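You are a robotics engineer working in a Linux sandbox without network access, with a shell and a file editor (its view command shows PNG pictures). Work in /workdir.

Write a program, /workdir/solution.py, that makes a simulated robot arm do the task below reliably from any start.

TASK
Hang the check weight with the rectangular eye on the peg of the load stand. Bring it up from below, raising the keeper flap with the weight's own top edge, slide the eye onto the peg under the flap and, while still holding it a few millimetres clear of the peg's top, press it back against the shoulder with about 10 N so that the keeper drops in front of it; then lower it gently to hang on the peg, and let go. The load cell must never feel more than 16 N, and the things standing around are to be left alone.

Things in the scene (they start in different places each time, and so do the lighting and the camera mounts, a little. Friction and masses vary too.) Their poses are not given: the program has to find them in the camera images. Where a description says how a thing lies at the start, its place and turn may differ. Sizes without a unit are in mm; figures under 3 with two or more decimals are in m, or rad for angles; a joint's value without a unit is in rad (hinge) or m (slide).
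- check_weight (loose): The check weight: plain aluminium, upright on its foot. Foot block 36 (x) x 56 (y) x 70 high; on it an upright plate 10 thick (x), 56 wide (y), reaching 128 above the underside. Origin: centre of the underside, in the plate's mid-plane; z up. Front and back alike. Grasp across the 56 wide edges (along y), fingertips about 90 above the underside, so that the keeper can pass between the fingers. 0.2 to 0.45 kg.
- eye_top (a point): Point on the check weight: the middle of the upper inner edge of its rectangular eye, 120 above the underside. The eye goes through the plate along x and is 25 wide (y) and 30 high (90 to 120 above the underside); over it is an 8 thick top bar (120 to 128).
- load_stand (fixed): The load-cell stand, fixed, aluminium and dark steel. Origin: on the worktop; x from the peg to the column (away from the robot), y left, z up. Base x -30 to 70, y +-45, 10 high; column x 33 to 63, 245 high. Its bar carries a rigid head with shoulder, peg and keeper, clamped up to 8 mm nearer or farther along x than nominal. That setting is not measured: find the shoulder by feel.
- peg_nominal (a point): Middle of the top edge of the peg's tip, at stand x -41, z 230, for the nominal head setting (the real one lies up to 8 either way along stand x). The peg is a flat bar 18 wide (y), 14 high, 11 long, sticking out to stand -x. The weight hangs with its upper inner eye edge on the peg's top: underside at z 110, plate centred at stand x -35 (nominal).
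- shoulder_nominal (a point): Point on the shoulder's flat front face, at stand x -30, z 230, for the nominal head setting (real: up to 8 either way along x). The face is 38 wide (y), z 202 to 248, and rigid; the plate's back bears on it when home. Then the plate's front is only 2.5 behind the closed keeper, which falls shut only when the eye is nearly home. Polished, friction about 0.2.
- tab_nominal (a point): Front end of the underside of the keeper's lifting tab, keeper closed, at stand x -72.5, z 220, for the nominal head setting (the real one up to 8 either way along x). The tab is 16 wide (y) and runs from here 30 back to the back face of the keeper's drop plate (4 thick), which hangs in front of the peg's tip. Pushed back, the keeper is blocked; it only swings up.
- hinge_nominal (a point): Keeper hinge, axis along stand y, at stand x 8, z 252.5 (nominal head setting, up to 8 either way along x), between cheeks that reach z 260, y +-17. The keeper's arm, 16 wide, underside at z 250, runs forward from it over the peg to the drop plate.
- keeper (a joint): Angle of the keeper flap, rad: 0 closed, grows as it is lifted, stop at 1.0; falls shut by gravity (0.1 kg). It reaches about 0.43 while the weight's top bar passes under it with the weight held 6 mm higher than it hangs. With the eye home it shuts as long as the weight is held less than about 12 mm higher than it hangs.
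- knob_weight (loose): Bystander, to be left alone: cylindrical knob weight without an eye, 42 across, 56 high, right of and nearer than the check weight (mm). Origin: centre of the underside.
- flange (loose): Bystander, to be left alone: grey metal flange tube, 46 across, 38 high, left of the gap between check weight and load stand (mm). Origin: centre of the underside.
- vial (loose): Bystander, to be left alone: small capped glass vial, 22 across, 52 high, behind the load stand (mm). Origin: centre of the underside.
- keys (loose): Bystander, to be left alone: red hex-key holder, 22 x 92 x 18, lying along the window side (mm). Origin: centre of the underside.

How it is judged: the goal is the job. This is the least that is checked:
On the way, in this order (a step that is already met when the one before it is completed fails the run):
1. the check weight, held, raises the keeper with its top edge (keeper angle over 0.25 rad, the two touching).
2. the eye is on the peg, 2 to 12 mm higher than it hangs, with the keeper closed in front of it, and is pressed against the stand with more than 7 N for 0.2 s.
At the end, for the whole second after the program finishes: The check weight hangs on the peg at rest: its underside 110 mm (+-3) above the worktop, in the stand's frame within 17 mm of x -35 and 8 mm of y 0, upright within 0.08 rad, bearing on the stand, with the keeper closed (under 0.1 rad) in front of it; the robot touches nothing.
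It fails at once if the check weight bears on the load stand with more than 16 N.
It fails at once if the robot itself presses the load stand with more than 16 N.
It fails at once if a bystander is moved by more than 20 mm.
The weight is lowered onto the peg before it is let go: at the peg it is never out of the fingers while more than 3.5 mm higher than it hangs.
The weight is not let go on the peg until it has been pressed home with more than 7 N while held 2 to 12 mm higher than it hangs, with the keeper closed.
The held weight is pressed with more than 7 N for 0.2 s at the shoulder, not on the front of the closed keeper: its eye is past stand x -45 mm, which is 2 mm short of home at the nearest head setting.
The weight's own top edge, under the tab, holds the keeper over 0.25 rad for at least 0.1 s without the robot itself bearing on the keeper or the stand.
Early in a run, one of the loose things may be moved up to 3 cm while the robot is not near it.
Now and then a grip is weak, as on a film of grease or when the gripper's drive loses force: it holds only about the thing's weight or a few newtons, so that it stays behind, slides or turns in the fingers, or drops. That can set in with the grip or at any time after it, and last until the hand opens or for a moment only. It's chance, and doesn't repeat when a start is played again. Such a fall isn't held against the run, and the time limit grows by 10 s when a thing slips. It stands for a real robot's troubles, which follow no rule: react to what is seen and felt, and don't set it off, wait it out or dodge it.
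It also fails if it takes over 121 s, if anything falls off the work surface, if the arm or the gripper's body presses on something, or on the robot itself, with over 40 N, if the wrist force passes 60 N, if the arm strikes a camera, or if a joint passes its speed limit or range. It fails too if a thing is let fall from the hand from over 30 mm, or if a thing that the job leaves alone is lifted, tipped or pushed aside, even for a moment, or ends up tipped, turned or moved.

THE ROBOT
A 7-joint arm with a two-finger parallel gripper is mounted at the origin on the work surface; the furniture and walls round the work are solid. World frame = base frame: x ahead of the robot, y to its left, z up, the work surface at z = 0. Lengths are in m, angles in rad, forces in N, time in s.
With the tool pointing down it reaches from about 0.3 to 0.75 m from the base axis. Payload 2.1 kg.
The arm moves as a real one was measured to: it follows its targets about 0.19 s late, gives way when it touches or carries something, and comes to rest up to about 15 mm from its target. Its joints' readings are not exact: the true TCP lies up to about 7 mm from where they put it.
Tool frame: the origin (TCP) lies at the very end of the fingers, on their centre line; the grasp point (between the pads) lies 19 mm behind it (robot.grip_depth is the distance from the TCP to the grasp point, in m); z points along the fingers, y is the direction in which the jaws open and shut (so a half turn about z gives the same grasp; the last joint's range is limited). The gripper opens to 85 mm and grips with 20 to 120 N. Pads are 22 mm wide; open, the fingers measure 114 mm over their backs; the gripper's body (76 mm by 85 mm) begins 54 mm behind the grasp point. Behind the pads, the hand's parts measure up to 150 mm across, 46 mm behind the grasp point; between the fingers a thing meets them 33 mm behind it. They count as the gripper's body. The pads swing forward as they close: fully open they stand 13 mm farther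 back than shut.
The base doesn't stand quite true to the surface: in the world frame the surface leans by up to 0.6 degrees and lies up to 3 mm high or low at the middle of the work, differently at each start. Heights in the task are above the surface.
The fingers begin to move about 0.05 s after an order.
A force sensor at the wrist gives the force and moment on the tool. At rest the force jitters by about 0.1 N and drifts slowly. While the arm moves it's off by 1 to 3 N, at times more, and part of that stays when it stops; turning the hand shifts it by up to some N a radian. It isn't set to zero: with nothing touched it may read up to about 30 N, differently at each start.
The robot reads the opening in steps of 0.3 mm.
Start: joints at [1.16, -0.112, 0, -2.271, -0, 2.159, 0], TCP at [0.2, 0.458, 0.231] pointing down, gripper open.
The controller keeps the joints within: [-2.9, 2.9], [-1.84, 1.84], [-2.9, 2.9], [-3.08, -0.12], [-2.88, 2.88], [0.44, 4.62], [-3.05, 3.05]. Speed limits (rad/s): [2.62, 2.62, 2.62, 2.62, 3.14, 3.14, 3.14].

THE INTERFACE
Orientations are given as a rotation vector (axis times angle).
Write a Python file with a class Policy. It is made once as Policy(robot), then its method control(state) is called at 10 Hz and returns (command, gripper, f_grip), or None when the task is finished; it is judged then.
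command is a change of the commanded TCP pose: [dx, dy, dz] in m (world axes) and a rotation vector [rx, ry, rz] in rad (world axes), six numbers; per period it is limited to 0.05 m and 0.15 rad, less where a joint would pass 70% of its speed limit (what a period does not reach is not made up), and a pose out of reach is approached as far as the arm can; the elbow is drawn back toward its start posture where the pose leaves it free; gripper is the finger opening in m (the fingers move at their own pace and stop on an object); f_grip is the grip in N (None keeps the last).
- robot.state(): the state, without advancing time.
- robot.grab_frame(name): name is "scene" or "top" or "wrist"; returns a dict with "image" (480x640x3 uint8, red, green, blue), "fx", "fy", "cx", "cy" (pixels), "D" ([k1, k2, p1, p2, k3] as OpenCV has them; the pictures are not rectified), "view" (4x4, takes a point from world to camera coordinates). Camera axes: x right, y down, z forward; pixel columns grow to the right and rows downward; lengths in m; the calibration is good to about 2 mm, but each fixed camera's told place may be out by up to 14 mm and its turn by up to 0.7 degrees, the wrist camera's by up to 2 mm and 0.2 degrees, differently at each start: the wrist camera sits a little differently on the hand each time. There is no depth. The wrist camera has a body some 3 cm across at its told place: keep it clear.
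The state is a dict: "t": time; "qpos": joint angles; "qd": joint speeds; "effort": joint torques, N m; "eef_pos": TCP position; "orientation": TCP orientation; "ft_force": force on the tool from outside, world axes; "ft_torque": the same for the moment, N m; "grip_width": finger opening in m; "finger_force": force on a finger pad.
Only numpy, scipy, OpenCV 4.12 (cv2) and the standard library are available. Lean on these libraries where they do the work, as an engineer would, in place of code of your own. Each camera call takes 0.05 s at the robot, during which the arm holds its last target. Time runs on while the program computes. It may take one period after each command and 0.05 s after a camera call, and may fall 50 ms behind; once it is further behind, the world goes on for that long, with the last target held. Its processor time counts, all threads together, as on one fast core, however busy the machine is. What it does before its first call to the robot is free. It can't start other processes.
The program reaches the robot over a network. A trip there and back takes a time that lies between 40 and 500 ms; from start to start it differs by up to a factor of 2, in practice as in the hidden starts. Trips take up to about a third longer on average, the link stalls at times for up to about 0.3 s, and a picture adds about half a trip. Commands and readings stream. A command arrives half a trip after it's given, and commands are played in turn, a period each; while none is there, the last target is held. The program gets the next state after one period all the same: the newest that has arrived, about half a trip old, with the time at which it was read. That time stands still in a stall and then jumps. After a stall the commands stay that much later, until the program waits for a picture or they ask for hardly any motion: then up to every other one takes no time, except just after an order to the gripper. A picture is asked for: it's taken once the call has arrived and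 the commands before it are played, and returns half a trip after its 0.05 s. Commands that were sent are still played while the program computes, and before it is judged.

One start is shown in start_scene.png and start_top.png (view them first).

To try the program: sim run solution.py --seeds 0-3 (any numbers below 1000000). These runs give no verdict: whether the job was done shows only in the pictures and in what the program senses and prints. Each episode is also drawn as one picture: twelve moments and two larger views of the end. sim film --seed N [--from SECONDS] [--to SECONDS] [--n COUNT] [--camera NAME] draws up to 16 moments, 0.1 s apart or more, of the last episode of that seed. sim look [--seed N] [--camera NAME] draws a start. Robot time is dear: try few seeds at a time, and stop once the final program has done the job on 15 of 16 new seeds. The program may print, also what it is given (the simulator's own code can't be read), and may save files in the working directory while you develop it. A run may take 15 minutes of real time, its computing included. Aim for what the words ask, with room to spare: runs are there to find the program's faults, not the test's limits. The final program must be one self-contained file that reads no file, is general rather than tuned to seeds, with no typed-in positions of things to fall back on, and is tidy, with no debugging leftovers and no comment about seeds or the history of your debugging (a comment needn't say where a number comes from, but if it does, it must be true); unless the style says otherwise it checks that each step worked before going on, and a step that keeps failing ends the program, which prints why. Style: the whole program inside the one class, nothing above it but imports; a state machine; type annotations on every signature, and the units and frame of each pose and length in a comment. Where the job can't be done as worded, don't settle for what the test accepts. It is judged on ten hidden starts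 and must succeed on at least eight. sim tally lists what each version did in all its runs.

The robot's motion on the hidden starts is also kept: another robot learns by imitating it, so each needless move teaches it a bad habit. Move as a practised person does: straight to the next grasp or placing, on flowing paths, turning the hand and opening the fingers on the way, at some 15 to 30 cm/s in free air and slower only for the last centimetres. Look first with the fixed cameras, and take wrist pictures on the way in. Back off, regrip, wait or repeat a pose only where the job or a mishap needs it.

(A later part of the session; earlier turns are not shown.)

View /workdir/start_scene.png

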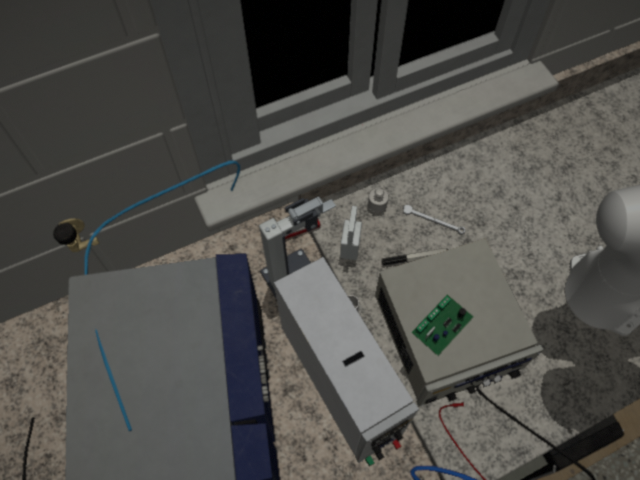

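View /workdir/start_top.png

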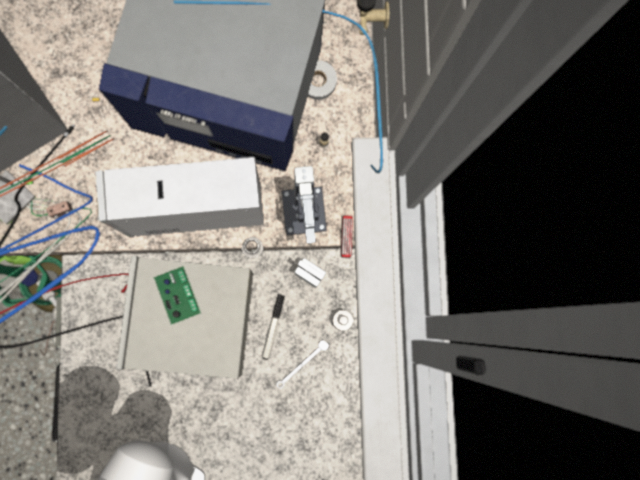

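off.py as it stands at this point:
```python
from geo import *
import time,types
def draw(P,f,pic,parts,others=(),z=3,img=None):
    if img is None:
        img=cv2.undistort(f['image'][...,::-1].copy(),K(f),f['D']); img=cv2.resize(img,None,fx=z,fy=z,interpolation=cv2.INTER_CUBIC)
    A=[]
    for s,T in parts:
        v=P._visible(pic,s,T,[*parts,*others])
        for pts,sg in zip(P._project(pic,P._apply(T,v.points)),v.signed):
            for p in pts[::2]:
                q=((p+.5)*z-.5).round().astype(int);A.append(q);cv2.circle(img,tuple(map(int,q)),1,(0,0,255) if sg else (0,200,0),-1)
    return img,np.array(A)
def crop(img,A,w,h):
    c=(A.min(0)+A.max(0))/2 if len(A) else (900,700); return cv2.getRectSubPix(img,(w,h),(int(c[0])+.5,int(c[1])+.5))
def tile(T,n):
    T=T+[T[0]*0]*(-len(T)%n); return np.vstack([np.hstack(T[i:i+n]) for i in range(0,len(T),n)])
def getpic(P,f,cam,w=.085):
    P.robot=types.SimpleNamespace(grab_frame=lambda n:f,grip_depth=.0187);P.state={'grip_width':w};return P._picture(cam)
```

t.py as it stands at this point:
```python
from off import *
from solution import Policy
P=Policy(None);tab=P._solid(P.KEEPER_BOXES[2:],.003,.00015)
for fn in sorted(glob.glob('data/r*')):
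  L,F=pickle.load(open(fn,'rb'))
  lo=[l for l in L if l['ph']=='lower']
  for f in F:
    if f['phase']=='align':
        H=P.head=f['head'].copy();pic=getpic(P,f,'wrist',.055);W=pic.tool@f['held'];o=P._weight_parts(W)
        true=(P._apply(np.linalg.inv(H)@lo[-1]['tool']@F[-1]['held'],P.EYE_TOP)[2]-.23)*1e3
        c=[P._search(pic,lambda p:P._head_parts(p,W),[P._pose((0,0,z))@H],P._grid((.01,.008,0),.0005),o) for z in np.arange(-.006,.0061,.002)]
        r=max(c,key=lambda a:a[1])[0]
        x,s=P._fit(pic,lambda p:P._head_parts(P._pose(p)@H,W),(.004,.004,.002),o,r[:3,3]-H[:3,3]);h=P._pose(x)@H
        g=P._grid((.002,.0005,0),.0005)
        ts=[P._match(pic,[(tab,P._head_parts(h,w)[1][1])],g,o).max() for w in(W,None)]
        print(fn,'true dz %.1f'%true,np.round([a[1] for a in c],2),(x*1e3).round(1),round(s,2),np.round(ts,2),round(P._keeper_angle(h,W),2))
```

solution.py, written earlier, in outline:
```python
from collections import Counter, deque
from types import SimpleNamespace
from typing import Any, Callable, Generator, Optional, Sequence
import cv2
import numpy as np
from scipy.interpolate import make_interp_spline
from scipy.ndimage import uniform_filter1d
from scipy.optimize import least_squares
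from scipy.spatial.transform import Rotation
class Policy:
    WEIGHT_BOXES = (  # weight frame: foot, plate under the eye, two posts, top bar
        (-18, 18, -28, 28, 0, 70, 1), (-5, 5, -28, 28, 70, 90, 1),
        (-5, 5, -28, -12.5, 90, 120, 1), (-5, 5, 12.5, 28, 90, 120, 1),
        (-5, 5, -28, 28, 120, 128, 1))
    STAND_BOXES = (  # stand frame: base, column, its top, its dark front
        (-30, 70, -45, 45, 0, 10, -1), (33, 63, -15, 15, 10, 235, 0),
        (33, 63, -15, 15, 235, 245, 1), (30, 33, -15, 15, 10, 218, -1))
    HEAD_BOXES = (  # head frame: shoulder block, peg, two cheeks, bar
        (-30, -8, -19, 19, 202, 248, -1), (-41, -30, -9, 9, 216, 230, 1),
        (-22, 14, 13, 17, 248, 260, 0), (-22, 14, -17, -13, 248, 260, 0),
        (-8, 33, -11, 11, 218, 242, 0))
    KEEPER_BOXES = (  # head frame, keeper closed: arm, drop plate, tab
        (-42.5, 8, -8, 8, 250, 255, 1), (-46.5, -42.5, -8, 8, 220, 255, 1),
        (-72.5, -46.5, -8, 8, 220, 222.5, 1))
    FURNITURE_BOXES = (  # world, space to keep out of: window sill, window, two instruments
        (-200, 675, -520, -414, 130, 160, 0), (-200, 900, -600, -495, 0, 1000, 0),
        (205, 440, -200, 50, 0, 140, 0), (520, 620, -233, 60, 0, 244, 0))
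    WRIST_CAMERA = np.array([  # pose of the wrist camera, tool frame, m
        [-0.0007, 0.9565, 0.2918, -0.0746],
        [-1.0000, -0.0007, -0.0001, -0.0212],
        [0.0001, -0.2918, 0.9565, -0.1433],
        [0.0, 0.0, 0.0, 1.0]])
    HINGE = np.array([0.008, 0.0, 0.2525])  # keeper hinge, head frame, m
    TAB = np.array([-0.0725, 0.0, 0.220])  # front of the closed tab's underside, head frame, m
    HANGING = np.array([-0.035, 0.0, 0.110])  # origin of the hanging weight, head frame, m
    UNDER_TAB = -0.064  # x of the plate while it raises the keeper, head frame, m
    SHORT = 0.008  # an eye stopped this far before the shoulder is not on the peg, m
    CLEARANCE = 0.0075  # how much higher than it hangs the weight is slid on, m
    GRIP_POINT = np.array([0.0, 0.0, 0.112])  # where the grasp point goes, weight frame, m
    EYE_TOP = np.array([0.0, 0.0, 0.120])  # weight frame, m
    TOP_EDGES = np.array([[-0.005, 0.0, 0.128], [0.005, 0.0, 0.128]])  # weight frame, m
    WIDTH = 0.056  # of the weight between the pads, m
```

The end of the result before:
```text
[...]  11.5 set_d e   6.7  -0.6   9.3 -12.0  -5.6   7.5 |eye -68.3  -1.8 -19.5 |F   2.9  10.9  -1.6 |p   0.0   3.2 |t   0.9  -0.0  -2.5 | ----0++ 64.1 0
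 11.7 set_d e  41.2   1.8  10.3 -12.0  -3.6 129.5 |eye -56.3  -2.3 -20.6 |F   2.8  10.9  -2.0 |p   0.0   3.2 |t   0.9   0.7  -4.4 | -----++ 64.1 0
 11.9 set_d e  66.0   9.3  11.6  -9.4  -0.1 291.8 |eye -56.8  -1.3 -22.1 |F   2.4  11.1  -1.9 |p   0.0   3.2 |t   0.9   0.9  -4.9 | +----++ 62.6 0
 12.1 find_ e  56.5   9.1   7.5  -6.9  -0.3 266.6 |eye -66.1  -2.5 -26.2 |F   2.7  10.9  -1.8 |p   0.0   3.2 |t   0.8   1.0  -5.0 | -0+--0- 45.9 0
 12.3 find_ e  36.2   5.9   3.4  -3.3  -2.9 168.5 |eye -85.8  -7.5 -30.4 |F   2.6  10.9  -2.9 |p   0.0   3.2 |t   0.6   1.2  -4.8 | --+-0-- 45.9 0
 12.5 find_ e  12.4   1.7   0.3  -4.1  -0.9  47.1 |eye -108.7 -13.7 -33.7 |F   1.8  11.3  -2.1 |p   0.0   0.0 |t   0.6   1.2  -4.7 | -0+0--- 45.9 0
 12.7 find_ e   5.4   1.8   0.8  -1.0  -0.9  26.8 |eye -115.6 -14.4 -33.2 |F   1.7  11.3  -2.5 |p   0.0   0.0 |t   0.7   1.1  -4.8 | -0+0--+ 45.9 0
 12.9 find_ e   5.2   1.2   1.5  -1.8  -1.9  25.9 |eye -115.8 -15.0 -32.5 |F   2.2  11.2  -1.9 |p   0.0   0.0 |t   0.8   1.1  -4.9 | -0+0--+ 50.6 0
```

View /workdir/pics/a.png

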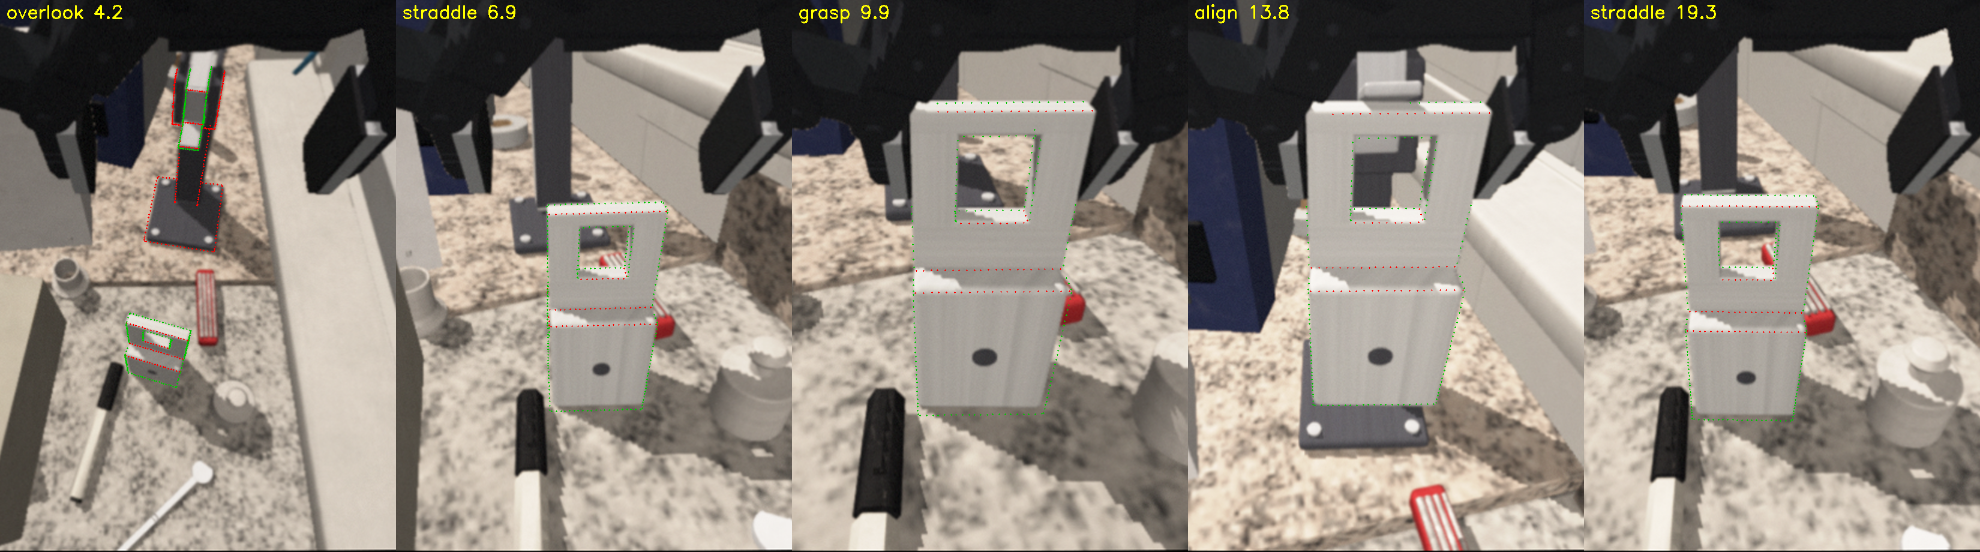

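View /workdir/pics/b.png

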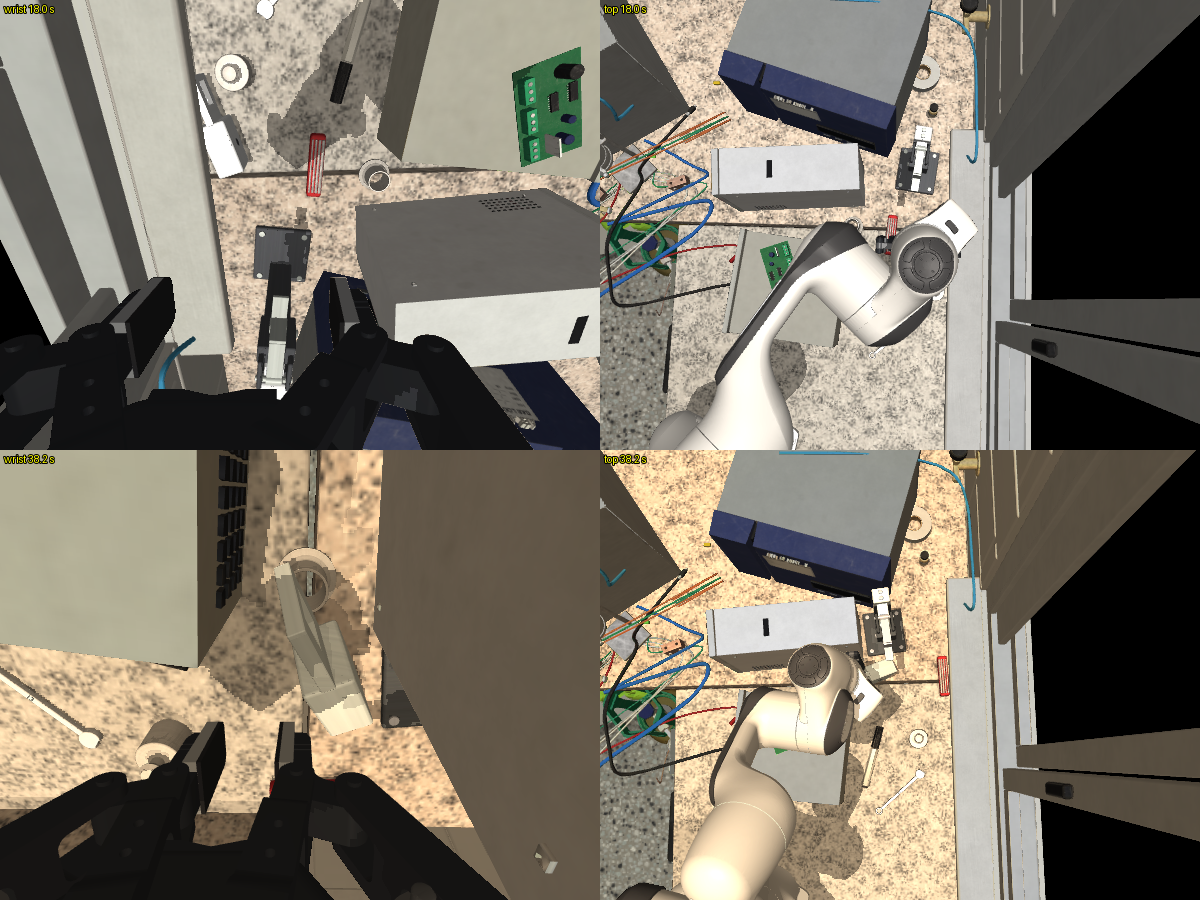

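```bash
cd /workdir; cat > t.py <<'E'
from off import *
from solution import Policy
P=Policy(None)
for fn in sorted(glob.glob('data/r*')):
  L,F=pickle.load(open(fn,'rb'));o=[];last=''
  for l in [l for l in L if l['ph'] in('raise_keeper','align','press')][:120:4]:
    o.append((l['ph'][0] if l['ph']!=last else '')+'%.1f'%l['st']['finger_force']);last=l['ph']
  print(fn[6:10],' '.join(o))
for n in('4795','3799','3305','2311','8180'):
  L,F=pickle.load(open(f'data/r{n}.pkl','rb'))
  for f in F[2:7]:
    if f['phase'] in('straddle','grasp'):
        pic=getpic(P,f,'wrist',f['st']['grip_width']);W=f['fits'][0][0][0][1]
        for i in range(3): W,s=P._refine_weight(pic,W,(.005,.005,.005,.04,.04,.05))
        print(n,f['phase'],W[:3,3],W[:2,2],round(s,2),round(f['fits'][0][2],2),f['st']['qpos'].round(2))
E
OMP_NUM_THREADS=1 python3 t.py
```

```text
0015 r48.9 48.9 48.6 48.6 48.6 48.6 48.6 48.5 a48.5 48.5 48.5 48.5 p48.5 48.5 48.7 48.7 48.8 48.7 a48.5 48.5 48.5 48.5 48.5 p48.5 48.5 48.5 48.6 48.7 48.8 48.8
2311 r49.5 49.3 49.3 49.2 49.2 49.2 49.1 a49.1 49.1 49.1 p49.1 49.1 49.1 49.1 0.0 48.4 48.5 48.5 48.4 48.4 48.4 48.3 48.1 48.3
2662 r22.8 22.8 50.2 50.1 49.6 49.6 49.6 49.6 49.6 49.6 49.6 49.5 49.6 49.6 49.6 49.6 49.6 49.6 49.5 49.5 49.6 49.6 49.6 49.6 49.5 a49.5 49.5 49.5 p49.5 49.6
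2822 r48.4 48.1 48.2 48.2 48.1 48.1 48.1 48.1 48.4 a48.4 48.4 48.4 p48.4 48.4 48.4 48.4 48.5 48.5 48.6 48.7 48.6 48.6 48.6 48.6 48.5
3305 r49.1 49.1 48.7 48.7 48.7 48.7 48.8 48.7 a48.7 48.7 48.7 48.6 p48.6 48.7 48.7 48.8 48.8 48.9 48.9 49.1
3799 r48.8 48.6 48.5 48.5 48.5 48.8 48.8 48.8 48.8 a48.8 48.8 48.8 p48.8 48.8 48.8 48.9 48.9 49.0 49.0 49.1
4420 r49.2 49.2 48.9 48.8
4795 r50.2 50.2 49.5 49.5 49.6 49.6 49.6 49.5 49.2 49.2 48.8 48.7 48.7 48.7 48.7 48.7 48.8 48.8 48.3 48.4 48.4 48.4 48.4 48.3 a48.3 r50.1 49.6 49.6 49.6 49.7
5121 r48.7 48.7 48.3 48.3 48.3 48.3 48.3 48.3 a48.3 48.3 48.3 48.3 p48.3 48.3 48.3 48.3 48.4 48.5 48.5 48.5 48.5 48.5
5264 r49.0 48.7 48.7 48.7 45.1 45.1 45.1 45.1 a45.1 45.1 45.1 45.1 p45.1 45.1 45.1 45.2 44.8 44.7 43.3 126.2 126.1 126.0 126.0 126.0 126.0 125.9 125.9 125.9
5506 r49.5 49.5 49.2 49.1 49.1 49.1 49.0 49.0 49.0 49.0 a49.0 49.0 49.0 49.0 49.0 p49.0 49.0 49.0 49.0 49.2 49.2 49.3 49.3 49.4 49.4
5993 r49.6 49.6 49.4 49.4 49.4 49.3 49.3 54.3 49.6 49.4 49.4 49.4 49.3 49.3 49.4 49.3 48.8 48.5 48.6 48.5 48.5 48.5 48.6 a48.4 48.4 p48.5 48.5 48.5 48.5 48.6
8180 r48.7 48.5 48.4 48.4 46.8 46.8 46.8 46.8 46.8 46.8 46.8 46.8 46.8 46.8 46.7 a46.7 46.7 46.7 p46.7 46.7 46.8 46.8 46.7 46.1 46.8 46.9 46.9 46.8 46.9 46.8
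9169 r49.3 49.3 49.0 49.0 49.0 49.0 49.0
4795 straddle [ 0.3737 -0.3092  0.0009] [-0.0246  0.0278] 0.37 0.38 [-0.36 -0.72 -0.65 -3.07  0.01  3.   -0.73]
4795 grasp [ 0.3769 -0.3102  0.0021] [-0.0407  0.0176] 0.39 0.37 [ 0.91 -0.45 -1.72 -2.85  0.21  3.46 -0.91]
4795 straddle [ 0.3675 -0.3067  0.0005] [-0.0171  0.033 ] 0.38 0.38 [ 0.56 -0.4  -1.36 -2.86  0.3   3.31 -0.94]
4795 grasp [ 0.3643 -0.3029  0.0024] [0.004  0.0069] 0.37 0.42 [ 0.88 -0.47 -1.68 -2.87  0.28  3.49 -0.94]
3799 grasp [ 0.431  -0.3859  0.0037] [0.007  0.0179] 0.61 0.58 [-0.72 -0.23 -0.08 -2.88 -0.23  3.3   0.12]
3799 grasp [ 0.4336 -0.3887  0.0022] [-0.0105  0.0275] 0.5 0.47 [-0.74  0.25  0.01 -2.63  0.01  3.53 -0.04]
3799 grasp [ 0.4198 -0.3251  0.0039] [-0.0046  0.0231] 0.64 0.63 [ 0.76 -0.41 -1.54 -2.5  -0.34  2.69 -0.9 ]
3799 grasp [ 0.4203 -0.3244  0.0042] [0.     0.0171] 0.58 0.57 [ 1.19 -0.54 -1.93 -2.31 -0.46  2.49 -1.17]
3305 grasp [ 0.4077 -0.3626 -0.0001] [0.0055 0.0094] 0.58 0.57 [-0.42 -0.23 -0.28 -2.51 -0.16  2.52  0.24]
3305 grasp [ 0.4069 -0.3617  0.0015] [0.0017 0.0054] 0.52 0.52 [-0.56  0.13 -0.15 -2.49 -0.08  2.84  0.21]
3305 grasp [ 0.4013 -0.3225  0.002 ] [0.0021 0.008 ] 0.5 0.51 [-0.55 -0.03 -0.18 -2.46  0.28  2.54 -1.16]
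3305 grasp [ 0.4061 -0.3245  0.0016] [0.0003 0.0135] 0.49 0.49 [-0.67  0.15 -0.05 -2.36  0.38  2.51 -1.77]
2311 straddle [ 0.4555 -0.3217  0.0068] [-0.0034  0.0061] 0.7 0.68 [-0.16 -0.03 -0.51 -2.35  0.21  2.48 -0.92]
2311 grasp [ 0.4579 -0.3212  0.0061] [-0.0152  0.0076] 0.63 0.62 [-0.4   0.2  -0.23 -2.33  0.39  2.67 -1.05]
8180 straddle [ 0.356  -0.3194  0.0027] [0.0096 0.0233] 0.68 0.66 [-0.56 -0.27 -0.15 -2.66 -0.23  2.6   0.56]
8180 grasp [ 0.3571 -0.3189  0.002 ] [-0.0003  0.0151] 0.69 0.69 [-0.66  0.   -0.07 -2.64 -0.31  2.84  0.63]
```

```bash
cd /workdir; cat > t.py <<'E'
from off import *
for fn in sorted(glob.glob('data/r*')):
  L,F=pickle.load(open(fn,'rb'));f=np.array([l['st']['finger_force'] for l in L])
  d=[(min(f[k-4:k-2])-max(f[k-1:k+1]),L[k]['ph']) for k in range(5,len(L)) if L[k]['ph'] in('raise_keeper','align') and f[k]>30]
  print(fn,[(round(float(a),2),b) for a,b in sorted(d)[-1:]])
E
python3 t.py; cat solution.py | sed -n 1,420p
```

```text
data/r0015.pkl [(0.27, 'raise_keeper')]
data/r2311.pkl [(0.15, 'raise_keeper')]
data/r2662.pkl [(0.5, 'raise_keeper')]
data/r2822.pkl [(0.26, 'raise_keeper')]
data/r3305.pkl [(0.35, 'raise_keeper')]
data/r3799.pkl [(0.32, 'raise_keeper')]
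data/r4420.pkl [(0.29, 'raise_keeper')]
data/r4795.pkl [(0.64, 'raise_keeper')]
data/r5121.pkl [(0.37, 'raise_keeper')]
data/r5264.pkl [(3.57, 'raise_keeper')]
data/r5506.pkl [(0.26, 'raise_keeper')]
data/r5993.pkl [(0.28, 'raise_keeper')]
data/r8180.pkl [(1.52, 'raise_keeper')]
data/r9169.pkl [(0.28, 'raise_keeper')]
from collections import Counter, deque
from types import SimpleNamespace
from typing import Any, Callable, Generator, Optional, Sequence

import cv2
import numpy as np
from scipy.interpolate import make_interp_spline
from scipy.ndimage import uniform_filter1d
from scipy.optimize import least_squares
from scipy.spatial.transform import Rotation


class Policy:
    """Hangs the check weight on the load stand's peg, behind the keeper.

    Units are m, rad, N and s unless a comment says otherwise. A pose is a 4x4 matrix.
    Frames: world (the robot's base), tool (TCP), weight and stand as in the task, and
    head (the stand frame moved along its x by the head setting).

    Each state is a generator that yields one command per period and returns the next state:
    survey -> overlook -> reach -> straddle -> grasp -> raise_keeper -> align -> press -> lower
    -> release. A weight that stands too close to the window sill for this grasp is first moved
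    out (make_room). The states withdraw, set_down, find_again and take_at_peg mend mishaps.
    """

    # Solids as boxes (x0, x1, y0, y1, z0, z1 in mm; shade +1 bright, -1 dark, 0 only hides).
    WEIGHT_BOXES = (  # weight frame: foot, plate under the eye, two posts, top bar
        (-18, 18, -28, 28, 0, 70, 1), (-5, 5, -28, 28, 70, 90, 1),
        (-5, 5, -28, -12.5, 90, 120, 1), (-5, 5, 12.5, 28, 90, 120, 1),
        (-5, 5, -28, 28, 120, 128, 1))
    STAND_BOXES = (  # stand frame: base, column, its top, its dark front
        (-30, 70, -45, 45, 0, 10, -1), (33, 63, -15, 15, 10, 235, 0),
        (33, 63, -15, 15, 235, 245, 1), (30, 33, -15, 15, 10, 218, -1))
    HEAD_BOXES = (  # head frame: shoulder block, peg, two cheeks, bar
        (-30, -8, -19, 19, 202, 248, -1), (-41, -30, -9, 9, 216, 230, 1),
        (-22, 14, 13, 17, 248, 260, 0), (-22, 14, -17, -13, 248, 260, 0),
        (-8, 33, -11, 11, 218, 242, 0))
    KEEPER_BOXES = (  # head frame, keeper closed: arm, drop plate, tab
        (-42.5, 8, -8, 8, 250, 255, 1), (-46.5, -42.5, -8, 8, 220, 255, 1),
        (-72.5, -46.5, -8, 8, 220, 222.5, 1))
    FURNITURE_BOXES = (  # world, space to keep out of: window sill, window, two instruments
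        (-200, 675, -520, -414, 130, 160, 0), (-200, 900, -600, -495, 0, 1000, 0),
        (205, 440, -200, 50, 0, 140, 0), (520, 620, -233, 60, 0, 244, 0))
    WRIST_CAMERA = np.array([  # pose of the wrist camera, tool frame, m
        [-0.0007, 0.9565, 0.2918, -0.0746],
        [-1.0000, -0.0007, -0.0001, -0.0212],
        [0.0001, -0.2918, 0.9565, -0.1433],
        [0.0, 0.0, 0.0, 1.0]])
    HINGE = np.array([0.008, 0.0, 0.2525])  # keeper hinge, head frame, m
    TAB = np.array([-0.0725, 0.0, 0.220])  # front of the closed tab's underside, head frame, m
    HANGING = np.array([-0.035, 0.0, 0.110])  # origin of the hanging weight, head frame, m
    UNDER_TAB = -0.064  # x of the plate while it raises the keeper, head frame, m
    SHORT = 0.008  # an eye stopped this far before the shoulder is not on the peg, m
    CLEARANCE = 0.0075  # how much higher than it hangs the weight is slid on, m
    GRIP_POINT = np.array([0.0, 0.0, 0.112])  # where the grasp point goes, weight frame, m
    EYE_TOP = np.array([0.0, 0.0, 0.120])  # weight frame, m
    TOP_EDGES = np.array([[-0.005, 0.0, 0.128], [0.005, 0.0, 0.128]])  # weight frame, m
    WIDTH = 0.056  # of the weight between the pads, m
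    THICKNESS = 0.010  # of its plate, m
    PLAY = 0.016  # how much wider than the thing the fingers open, m
    GRIP, FIRM_GRIP = 45.0, 120.0  # N
    TILT = 0.22  # the hand leans back so that the raised keeper clears its palm, rad
    LOAD = np.array([0.0, 0.0, 3.2])  # force that carries a middling weight, world, N
    PRESS = 10.0  # N
    FOUND = 0.27  # least match score of a thing that counts as seen
    SURE = 0.45  # match score that leaves no doubt
    TRIES = 4  # failures of one step that end the program

    # The arm: modified DH rows (a in m, d in m, alpha in quarter turns), and how it gives way.
    LINKS = ((0, 0.333, 0), (0, 0, -1), (0, 0.316, 1), (0.0825, 0, 1), (-0.0825, 0.384, -1),
             (0, 0, 1), (0.088, 0.107, 1))
    JOINT_STIFFNESS = np.diag([40.0, 30, 50, 25, 35, 25, 10])  # N m/rad
    TOOL_STIFFNESS = np.diag([400.0, 400, 400, 15, 15, 15])  # N/m and N m/rad
    FRICTION = np.array([0.55, 0.85, 0.3, 0.35, 0.7, 0.75, 0.27])  # the part made up for, N m
    SAG = np.array([-0.2, -1.4, 0.1, 1.3, 0.1, 0.6, 0.0])  # torque that keeps it from sagging, N m
    JOINT_SPEED = 1.5  # commands keep under this, so that the controller cuts none short, rad/s
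    TURN_RATES = (0.45, 0.45, 1.1)  # of the tool about the world axes, rad/s
    PERIOD = 0.1  # s

    def __init__(self, robot: Any) -> None:
        cv2.setNumThreads(1)
        self.robot = robot
        self.weight_solid = self._solid(self.WEIGHT_BOXES, 0.008, 0.0003)
        self.stand_solid = self._solid(self.STAND_BOXES, 0.016, 0.0003)
        self.head_solid = self._solid(self.HEAD_BOXES, 0.004, 0.0003)
        self.keeper_solid = self._solid(self.KEEPER_BOXES, 0.004, 0.00015)
        self.tab_solid = self._solid(self.KEEPER_BOXES[2:], 0.003, 0.00015)
        self.furniture = self._solid(self.FURNITURE_BOXES, 1.0, 0.0)
        self.state: dict = {}
        self.tool = np.eye(4)  # measured tool pose, world
        self.goal = np.eye(4)  # where the tool should be now, world
        self.sent = np.eye(4)  # commanded tool pose, world
        self.trail: deque = deque(maxlen=8)  # the latest goals, world
        self.trim = np.zeros(6)  # learnt command offset, world axes, m and rad
        self.pending: deque = deque(maxlen=6)  # its latest changes, not yet in the readings
        self.drag = np.zeros(7)  # direction in which each joint is being driven, -1 to 1
        self.push = np.zeros(3)  # force the tool should exert, world axes, N
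        self.forces: deque = deque(maxlen=10)  # the latest wrist forces, world axes, N
        self.tare = np.zeros(3)  # wrist force that counts as no contact, world axes, N
        self.opening, self.grip = self.WIDTH + self.PLAY, self.GRIP
        self.weight = np.eye(4)  # pose of the weight where it stands, world
        self.held = np.eye(4)  # pose of the held weight, tool frame
        self.head = np.eye(4)  # pose of the head frame, world
        self.plan = (0.0, self.TILT)  # the hand's yaw in the weight frame and its tilt, rad
        self.sight = np.ones(3)  # from the camera that located the head to the head, world, m
        self.setting = 0.0  # head setting along stand x, m
        self.failures: Counter = Counter()
        self.machine = self._run()

    def control(self, state: dict) -> Optional[tuple[np.ndarray, float, float]]:
        """Advance the state machine by one period."""
        self.state = state
        self.tool = self._pose(state["eef_pos"], state["orientation"])
        self.forces.append(np.array(state["ft_force"]))
        command = next(self.machine, None)
        return None if command is None else (command, self.opening, self.grip)

    # ------------------------------------------------------------------ state machine

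    def _run(self) -> Generator[np.ndarray, None, None]:
        """Run one state after another until one of them names no successor."""
        states = {
            "survey": self._survey, "overlook": self._overlook, "reach": self._reach,
            "straddle": self._straddle, "grasp": self._grasp, "make_room": self._make_room,
            "raise_keeper": self._raise_keeper, "align": self._align, "press": self._press,
            "lower": self._lower, "release": self._release, "withdraw": self._withdraw,
            "set_down": self._set_down, "find_again": self._find_again,
            "take_at_peg": self._take_at_peg}
        name = "survey"
        while name:
            name = yield from states[name]()

    def _retry(self, why: str, then: Optional[str]) -> Optional[str]:
        """Count a failed check; give the state that mends it, or None if it keeps failing."""
        self.failures[why] += 1
        if then is None or self.failures[why] >= self.TRIES:
            print(f"Stopping: {why}.")
            return None
        print(f"Going to '{then}': {why}.")
        return then

    def _survey(self) -> Generator[np.ndarray, None, Optional[str]]:
        """Find the stand anywhere within reach, with the top camera."""
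        self.goal = self.sent = self.tool
        pic = self._picture("top")
        rough = [self._search(pic, self._stand_parts,
                              [self._pose((0.58 * np.cos(bearing), 0.58 * np.sin(bearing), 0),
                                          (0, 0, yaw))], self._grid((0.14, 0.14, 0), 0.005))
                 for bearing in np.arange(-1.2, 1.3, 0.4) for yaw in (-0.16, 0, 0.16)]
        fine = [self._search(pic, self._stand_parts, self._turned(pose, 0.16, 0.04),
                             self._grid((0.008, 0.008, 0), 0.001))
                for pose, _ in sorted(rough, key=lambda found: found[1])[-4:]]
        self.head, score = max(fine, key=lambda found: found[1])
        yield self._follow(self.goal)
        if score < self.FOUND:
            return self._retry("the top camera doesn't show the stand", "survey")
        self.weight = self._pose(self.head[:3, 3] - (0.2, 0, 0))
        self.weight, _ = self._search(pic, self._weight_parts, self._turned(self.weight, 1.5, 0.17),
                                      self._grid((0.12, 0.11, 0), 0.003))
        return "overlook"

    def _overlook(self) -> Generator[np.ndarray, None, Optional[str]]:
        """Swing in above the weight and locate it and the stand with the wrist camera."""
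        above = self._pose(self.head[:3, 3] + (-0.185, 0.01, 0.36)) @ self._hand_turn(0.0, 0.17)
        start = self._backed_off(0.22)
        legs = [(start, 0.15)] + [(pose, 0.3) for pose in self._swing(start, above)]
        yield from self._move(legs, ramp=0.6)
        pic = self._picture("wrist")
        surveyed = self.head[:3, 3]  # world, m
        if not self._locate_stand(pic):
            return self._retry("the wrist camera doesn't show the stand", "overlook")
        expected = self._pose(self.head[:3, 3] - surveyed) @ self.weight
        lane = self._pose(self.head[:3, 3] - (0.18, 0, 0))
        if not self._locate_weight(pic, [(expected, 0.05, 0.45), (lane, 0.15, 1.5)], 0.0003):
            return self._retry("no upright check weight is to be seen", "overlook")
        # The stand's seeming sideways lean is mostly the hand's, which displaces far things.
        self.sight = self._apply(self.head, self.TAB) - pic.eye
        self.head[1, 3] += 0.2 * self.head[1, 2]
        self.weight[1, 3] += 0.4 * self.head[1, 2]
        return "reach"

    def _reach(self) -> Generator[np.ndarray, None, Optional[str]]:
        """Choose a grasp and come down to just above it, turning the hand on the way."""
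        if not self._choose_grasp():
            return self._retry("there is no room for the hand at the weight", None)
        if not (yield from self._move(self._way_in(), self._bumped, opening=self._span() + self.PLAY)):
            return self._retry("the hand met something on its way to the weight", "overlook")
        return "straddle"

    def _straddle(self) -> Generator[np.ndarray, None, Optional[str]]:
        """Locate the weight from close by and bring the pads down beside its plate."""
        planned = self.weight
        height = 0.003 if self._span() == self.WIDTH else 0.001  # hard to tell from edge on, m
        if not self._locate_weight(self._picture("wrist"), [(planned, 0.045, 0.3)], height):
            return self._retry("the weight isn't where it was seen", "overlook")
        if np.linalg.norm(self._apply(self.weight - planned, self.GRIP_POINT)[:2]) > 0.012:
            return self._retry("the weight has been moved", "reach")
        grasp, before = self._grasp_poses()
        entry = self._moved(before, 0.15 * self._between(before, grasp))
        if not (yield from self._move([(entry, 0.05), (grasp, 0.07)], self._bumped, ramp=0.3)):
            return self._retry("the fingers met something above the grasp", "reach")
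        if not (yield from self._settle(0.004)):
            return self._retry("the fingers don't get down to the grasp", "reach")
        return "grasp"

    def _grasp(self) -> Generator[np.ndarray, None, Optional[str]]:
        """Close the fingers, and see and feel how the weight is held."""
        yield from self._close()
        pic = self._picture("wrist")
        seen = self._locate_weight(pic, [(self.weight, 0.006, 0.0)], 0.004)
        self.held = np.linalg.inv(pic.tool) @ self.weight
        yield from self._wait(lambda: not self._weak(), 0.8, np.eye(3))
        if not seen or abs(self.state["grip_width"] - self._span()) > 0.004:
            return self._retry("the fingers didn't close on the plate", "find_again")
        if self._weak():
            yield from self._open()
            return self._retry("the grip is weak", "grasp")
        # Both stand on the worktop, and the weight's height is known better than the stand's.
        self.head[:3, 3] += self.sight * (self.weight[2, 3] - self.head[2, 3]) / self.sight[2]
        return "raise_keeper" if self._span() == self.WIDTH else "make_room"

    def _make_room(self) -> Generator[np.ndarray, None, Optional[str]]:
        """Stand the weight, pinched by its plate's faces, where the hand fits across its edges."""
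        x, y = self.weight[:2, 3]  # world, m
        sill = self.furniture.boxes[0, 1, 1]  # y of its edge, world, m
        shift = np.array([min(0.0, self.head[0, 3] - 0.18 - x),
                          np.clip(y, sill + 0.09, sill + 0.12) - y, 0.0])
        lift = np.array([0.0, 0.0, 0.012])
        legs = [(self._pose(step) @ self.goal, speed)
                for step, speed in ((lift + 0.4 * shift, 0.08), (lift + shift, 0.1), (shift, 0.03))]
        self.weight = self._pose(shift) @ self.weight
        self.push = self.LOAD.copy()
        if not (yield from self._move(legs, self._lost, ramp=0.3)):
            return self._retry("the weight slid out of the fingers", "find_again")
        yield from self._let_stand()
        return self._retry("the weight stood too close to something for its grasp", "reach")

    def _raise_keeper(self) -> Generator[np.ndarray, None, Optional[str]]:
        """Carry the weight in under the tab and up, so that its top edge lifts the keeper."""
        self.push = self.LOAD.copy()
        way = self._carry_poses()
        legs = list(zip(way, (0.1, 0.18, 0.18, 0.06, 0.04, 0.03)))
        if self.goal[2, 3] > way[0][2, 3]:
            legs = legs[2:]
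        if (yield from self._move(legs, lambda: self._weak() or self._bumped())):
            yield from self._settle(0.012)
        if self._lost():
            return self._retry("the weight slid out of the fingers", "find_again")
        if self._weak():
            return self._retry("the grip has lost its force", "set_down")
        if self._bumped():
            return self._retry("something was in the way to the tab", "withdraw")
        return "align"

    def _align(self) -> Generator[np.ndarray, None, Optional[str]]:
        """See eye and head in one picture, check grip and keeper, and line the eye up."""
        pic = self._picture("wrist")
        slipped = self._slipped(pic, self._head_parts(self.head, pic.tool @ self.held))
        raised = not slipped and self._locate_raised_keeper(pic)
        yield self._follow(self.goal)
        self.tare = self.forces[-1]
        if raised:
            along = self.head[:3, 0]  # world
            legs = [(self._holding(self.HANGING[0] - short, 0.0, self.CLEARANCE), speed)
                    for short, speed in ((0.02, 0.025), (0.016, 0.006), (0.0145, 0.0004))]
            yield from self._move(legs, lambda: self._lined_up() or self._weak(), 0.2, [along])
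        if self._lost():
            return self._retry("the weight slid out of the fingers", "find_again")
        if slipped or self._weak():
            return self._retry("the weight moved in the fingers", "set_down")
        if not raised:
            return self._retry("the keeper isn't lying on the weight's top edge", "withdraw")
        if not self._lined_up():
            return self._retry("the eye doesn't come into line with the peg", "align")
        return "press"

    def _press(self) -> Generator[np.ndarray, None, Optional[str]]:
        """Slide the eye on until the shoulder is felt, press, and see that the keeper has dropped."""
        along = self.head[:3, 0]  # world
        pressed = yield from self._feel_home()
        on_peg = self._eye_offset()[0] > -self.SHORT
        if self._lost():
            return self._retry("the weight slid out of the fingers", "take_at_peg")
        if not on_peg:
            back = self._holding(self.UNDER_TAB, 0.0, self.CLEARANCE)
            yield from self._move([(back, 0.04)], blocked=[along])
            yield from self._settle(0.004)
            return self._retry("the eye caught on the peg's tip", "align")
        pic = self._picture("wrist")
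        if self._slipped(pic, self._head_parts(self.head)):
            self.grip = self.FIRM_GRIP
        closed = self._locate_closed_keeper(pic)
        yield self._follow(self.goal, [along])
        if pressed and closed and 0.003 < self._eye_offset()[2] < 0.011:
            return "lower"
        yield from self._ease_to(self.CLEARANCE if closed else 0.003, 0.0)
        if not pressed:
            return self._retry("the grip gave way under the press", "press")
        if not closed:
            return self._retry("the keeper didn't drop in front of the weight", "press")
        return self._retry("the eye wasn't a few millimetres clear of the peg", "press")

    def _lower(self) -> Generator[np.ndarray, None, Optional[str]]:
        """Ease off the press and lower the weight along the shoulder until the peg carries it."""
        along, up = self.head[:3, 0], self.head[:3, 2]  # world
        yield from self._ease_to(-0.001, 2.5)
        heights: deque = deque(maxlen=3)  # of the eye over the peg, m
        for _ in range(40):
            heights.append(self._eye_offset()[2])
            borne = self._force() @ (up + 0.25 * along)  # beyond the shoulder's friction, N
            stopped = len(heights) == 3 and heights[0] - heights[-1] < 0.0003
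            down = heights[-1] < -0.005 or (stopped and (heights[-1] < 0.001 or borne > 4.5))
            if self._lost() or (down and borne > 2.0):
                return "release"
            self.push -= up * (0.35 if borne < 5.0 else 0.0)
            yield self._follow(self.goal, [along, up])
        return self._retry("the peg doesn't take the weight", None)

    def _release(self) -> Generator[np.ndarray, None, Optional[str]]:
        """Let go, draw the hand off and see that the weight hangs behind the keeper."""
        if not (yield from self._open()):
            return self._retry("the fingers don't open", "release")
        off, away = (self.goal @ self._pose((0, 0, -back)) for back in (0.035, 0.08))
        yield from self._move([(off, 0.08), (away, 0.15)])
        if not self._locate_hanging(self._picture("wrist")):
            return self._retry("the weight isn't seen hanging behind the keeper", None)
        print("The weight hangs on the peg behind the keeper.")
        return None

    def _withdraw(self) -> Generator[np.ndarray, None, Optional[str]]:
        """Draw the weight straight back from the keeper, to come in afresh."""
        yield from self._move([(self._clear_of_tab(), 0.08)], blocked=[self.head[:3, 0]])
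        return "raise_keeper"

    def _set_down(self) -> Generator[np.ndarray, None, Optional[str]]:
        """Take the weight back to where it stood and open the hand, to grip it afresh."""
        self.grip = self.FIRM_GRIP
        lifted, clear = self._carry_poses()[:2]
        legs = [(self._clear_of_tab(), 0.08)]
        legs += [(pose, 0.13) for pose in (clear, lifted) if pose[2, 3] < self.goal[2, 3]]
        legs += [(self.weight @ np.linalg.inv(self.held), 0.04)]
        if not (yield from self._move(legs, self._lost)):
            return "find_again"
        yield from self._let_stand()
        return "reach"

    def _find_again(self) -> Generator[np.ndarray, None, Optional[str]]:
        """Open the empty hand clear of the stand and look for the weight below it."""
        yield from self._move([(self._clear_of_tab(), 0.1)])
        yield from self._open()
        pic = self._picture("wrist")
        places = [(self.weight, 0.03, 0.45), (pic.tool @ self.held, 0.08, 1.5)]
        return "reach" if self._locate_weight(pic, places, 0.002) else "overlook"

    def _take_at_peg(self) -> Generator[np.ndarray, None, Optional[str]]:
        """Grip the weight again where it has slid out onto the peg, so that it can be pressed."""
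        yield from self._open()
        if not self._locate_hanging(self._picture("wrist")):
            return "find_again"
        yield from self._move([(self._grasp_poses()[0], 0.04)])
        yield from self._settle(0.002)
        yield from self._close()
        pic = self._picture("wrist")
        if not self._locate_hanging(pic):
            return self._retry("the weight isn't on the peg any more", "find_again")
        self.held = np.linalg.inv(pic.tool) @ self.weight
        self.push = self.LOAD.copy()
        return "press"

    # ------------------------------------------------------------------ poses of the job

    def _hand_turn(self, yaw: float, tilt: float) -> np.ndarray:
        """Tool orientation with the fingers pointing down and, by the tilt, along the yaw (rad)."""
        turn = Rotation.from_euler("ZYX", (yaw, -tilt, np.pi))
        return self._pose((0, 0, 0), turn.as_rotvec())

    def _span(self) -> float:
        """Size (m) of the plate between the pads in the planned grasp."""
        return self.WIDTH if abs(np.cos(self.plan[0])) > 0.5 else self.THICKNESS

    def _choose_grasp(self) -> bool:
        """Plan the handiest grasp that leaves the hand room; tell whether there is one.

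        A pinch on the plate's faces, to move the weight first, is the last choice.
        """
        options = []
        for turn in np.pi * np.array([0, 1, 0.5, -0.5]):
            heading = self._yaw(self.weight @ self._pose((0, 0, 0), (0, 0, turn)))
            for tilt in (self.TILT, 0.1, 0.36, 0.5, 0.64) if -2.3 < heading < 1.7 else ():
                self.plan = (turn, tilt)
                way = [pose for pose, _ in self._way_in()[1:]] + [self._grasp_poses()[0]]
                room = self._room(way, self._span() + self.PLAY)
                cost = (abs(heading + 0.2) + 3 * abs(tilt - self.TILT)
                        + 4 * (self._span() < self.WIDTH) + 2000 * max(0.0, 0.008 - room))
                options.append((cost, room, self.plan))
        _, room, self.plan = min(options)
        return room > -0.002

    def _room(self, way: Sequence[np.ndarray], opening: float) -> float:
        """Least gap (m) to furniture and stand as the hand passes through tool poses (world)."""
        half = opening / 2
        finger = np.array([(0.007, half + 0.004, -0.011, 0.005), (0.008, half + 0.008, -0.05, 0.007),
                           (0.009, half + 0.026, -0.057, 0.007), (0.012, 0.06, -0.105, 0.009)])
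        balls = np.vstack([finger * (i, j, 1, 1) for i in (-1, 1) for j in (-1, 1)] + [
            (0, 0, -0.12, 0.044), (0, 0, -0.16, 0.044), (0, 0, -0.21, 0.05), (0, 0, -0.28, 0.055),
            (0, 0, -0.34, 0.055), (0.06, 0, -0.21, 0.04),
            (*self.WRIST_CAMERA[:3, 3], 0.028)])  # centre and radius, tool frame, m
        centres = np.array([self._apply(self._moved(a, share * self._between(a, b)), balls[:, :3])
                            for a, b in zip(way, way[1:]) for share in np.linspace(0, 1, 7)])
        stand = self._stand_parts(self.head @ self._pose((-self.setting, 0, 0)), self.setting)
        gaps = []
        for solid, pose in [(self.furniture, np.eye(4)), *stand]:
            local = self._apply(np.linalg.inv(pose), centres)[:, :, None]
            apart = local - np.clip(local, solid.boxes[..., 0], solid.boxes[..., 1])
            gaps.append((np.linalg.norm(apart, axis=3) - balls[:, 3:]).min())
        return float(min(gaps))

    def _grasp_poses(self) -> tuple[np.ndarray, np.ndarray]:
        """Tool poses (world) at the planned grasp and, fingertips just over the weight, before it."""
        beside_eye = (0, -0.015 * np.sin(self.plan[0]), 0)  # a pinch takes the near post, m
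```

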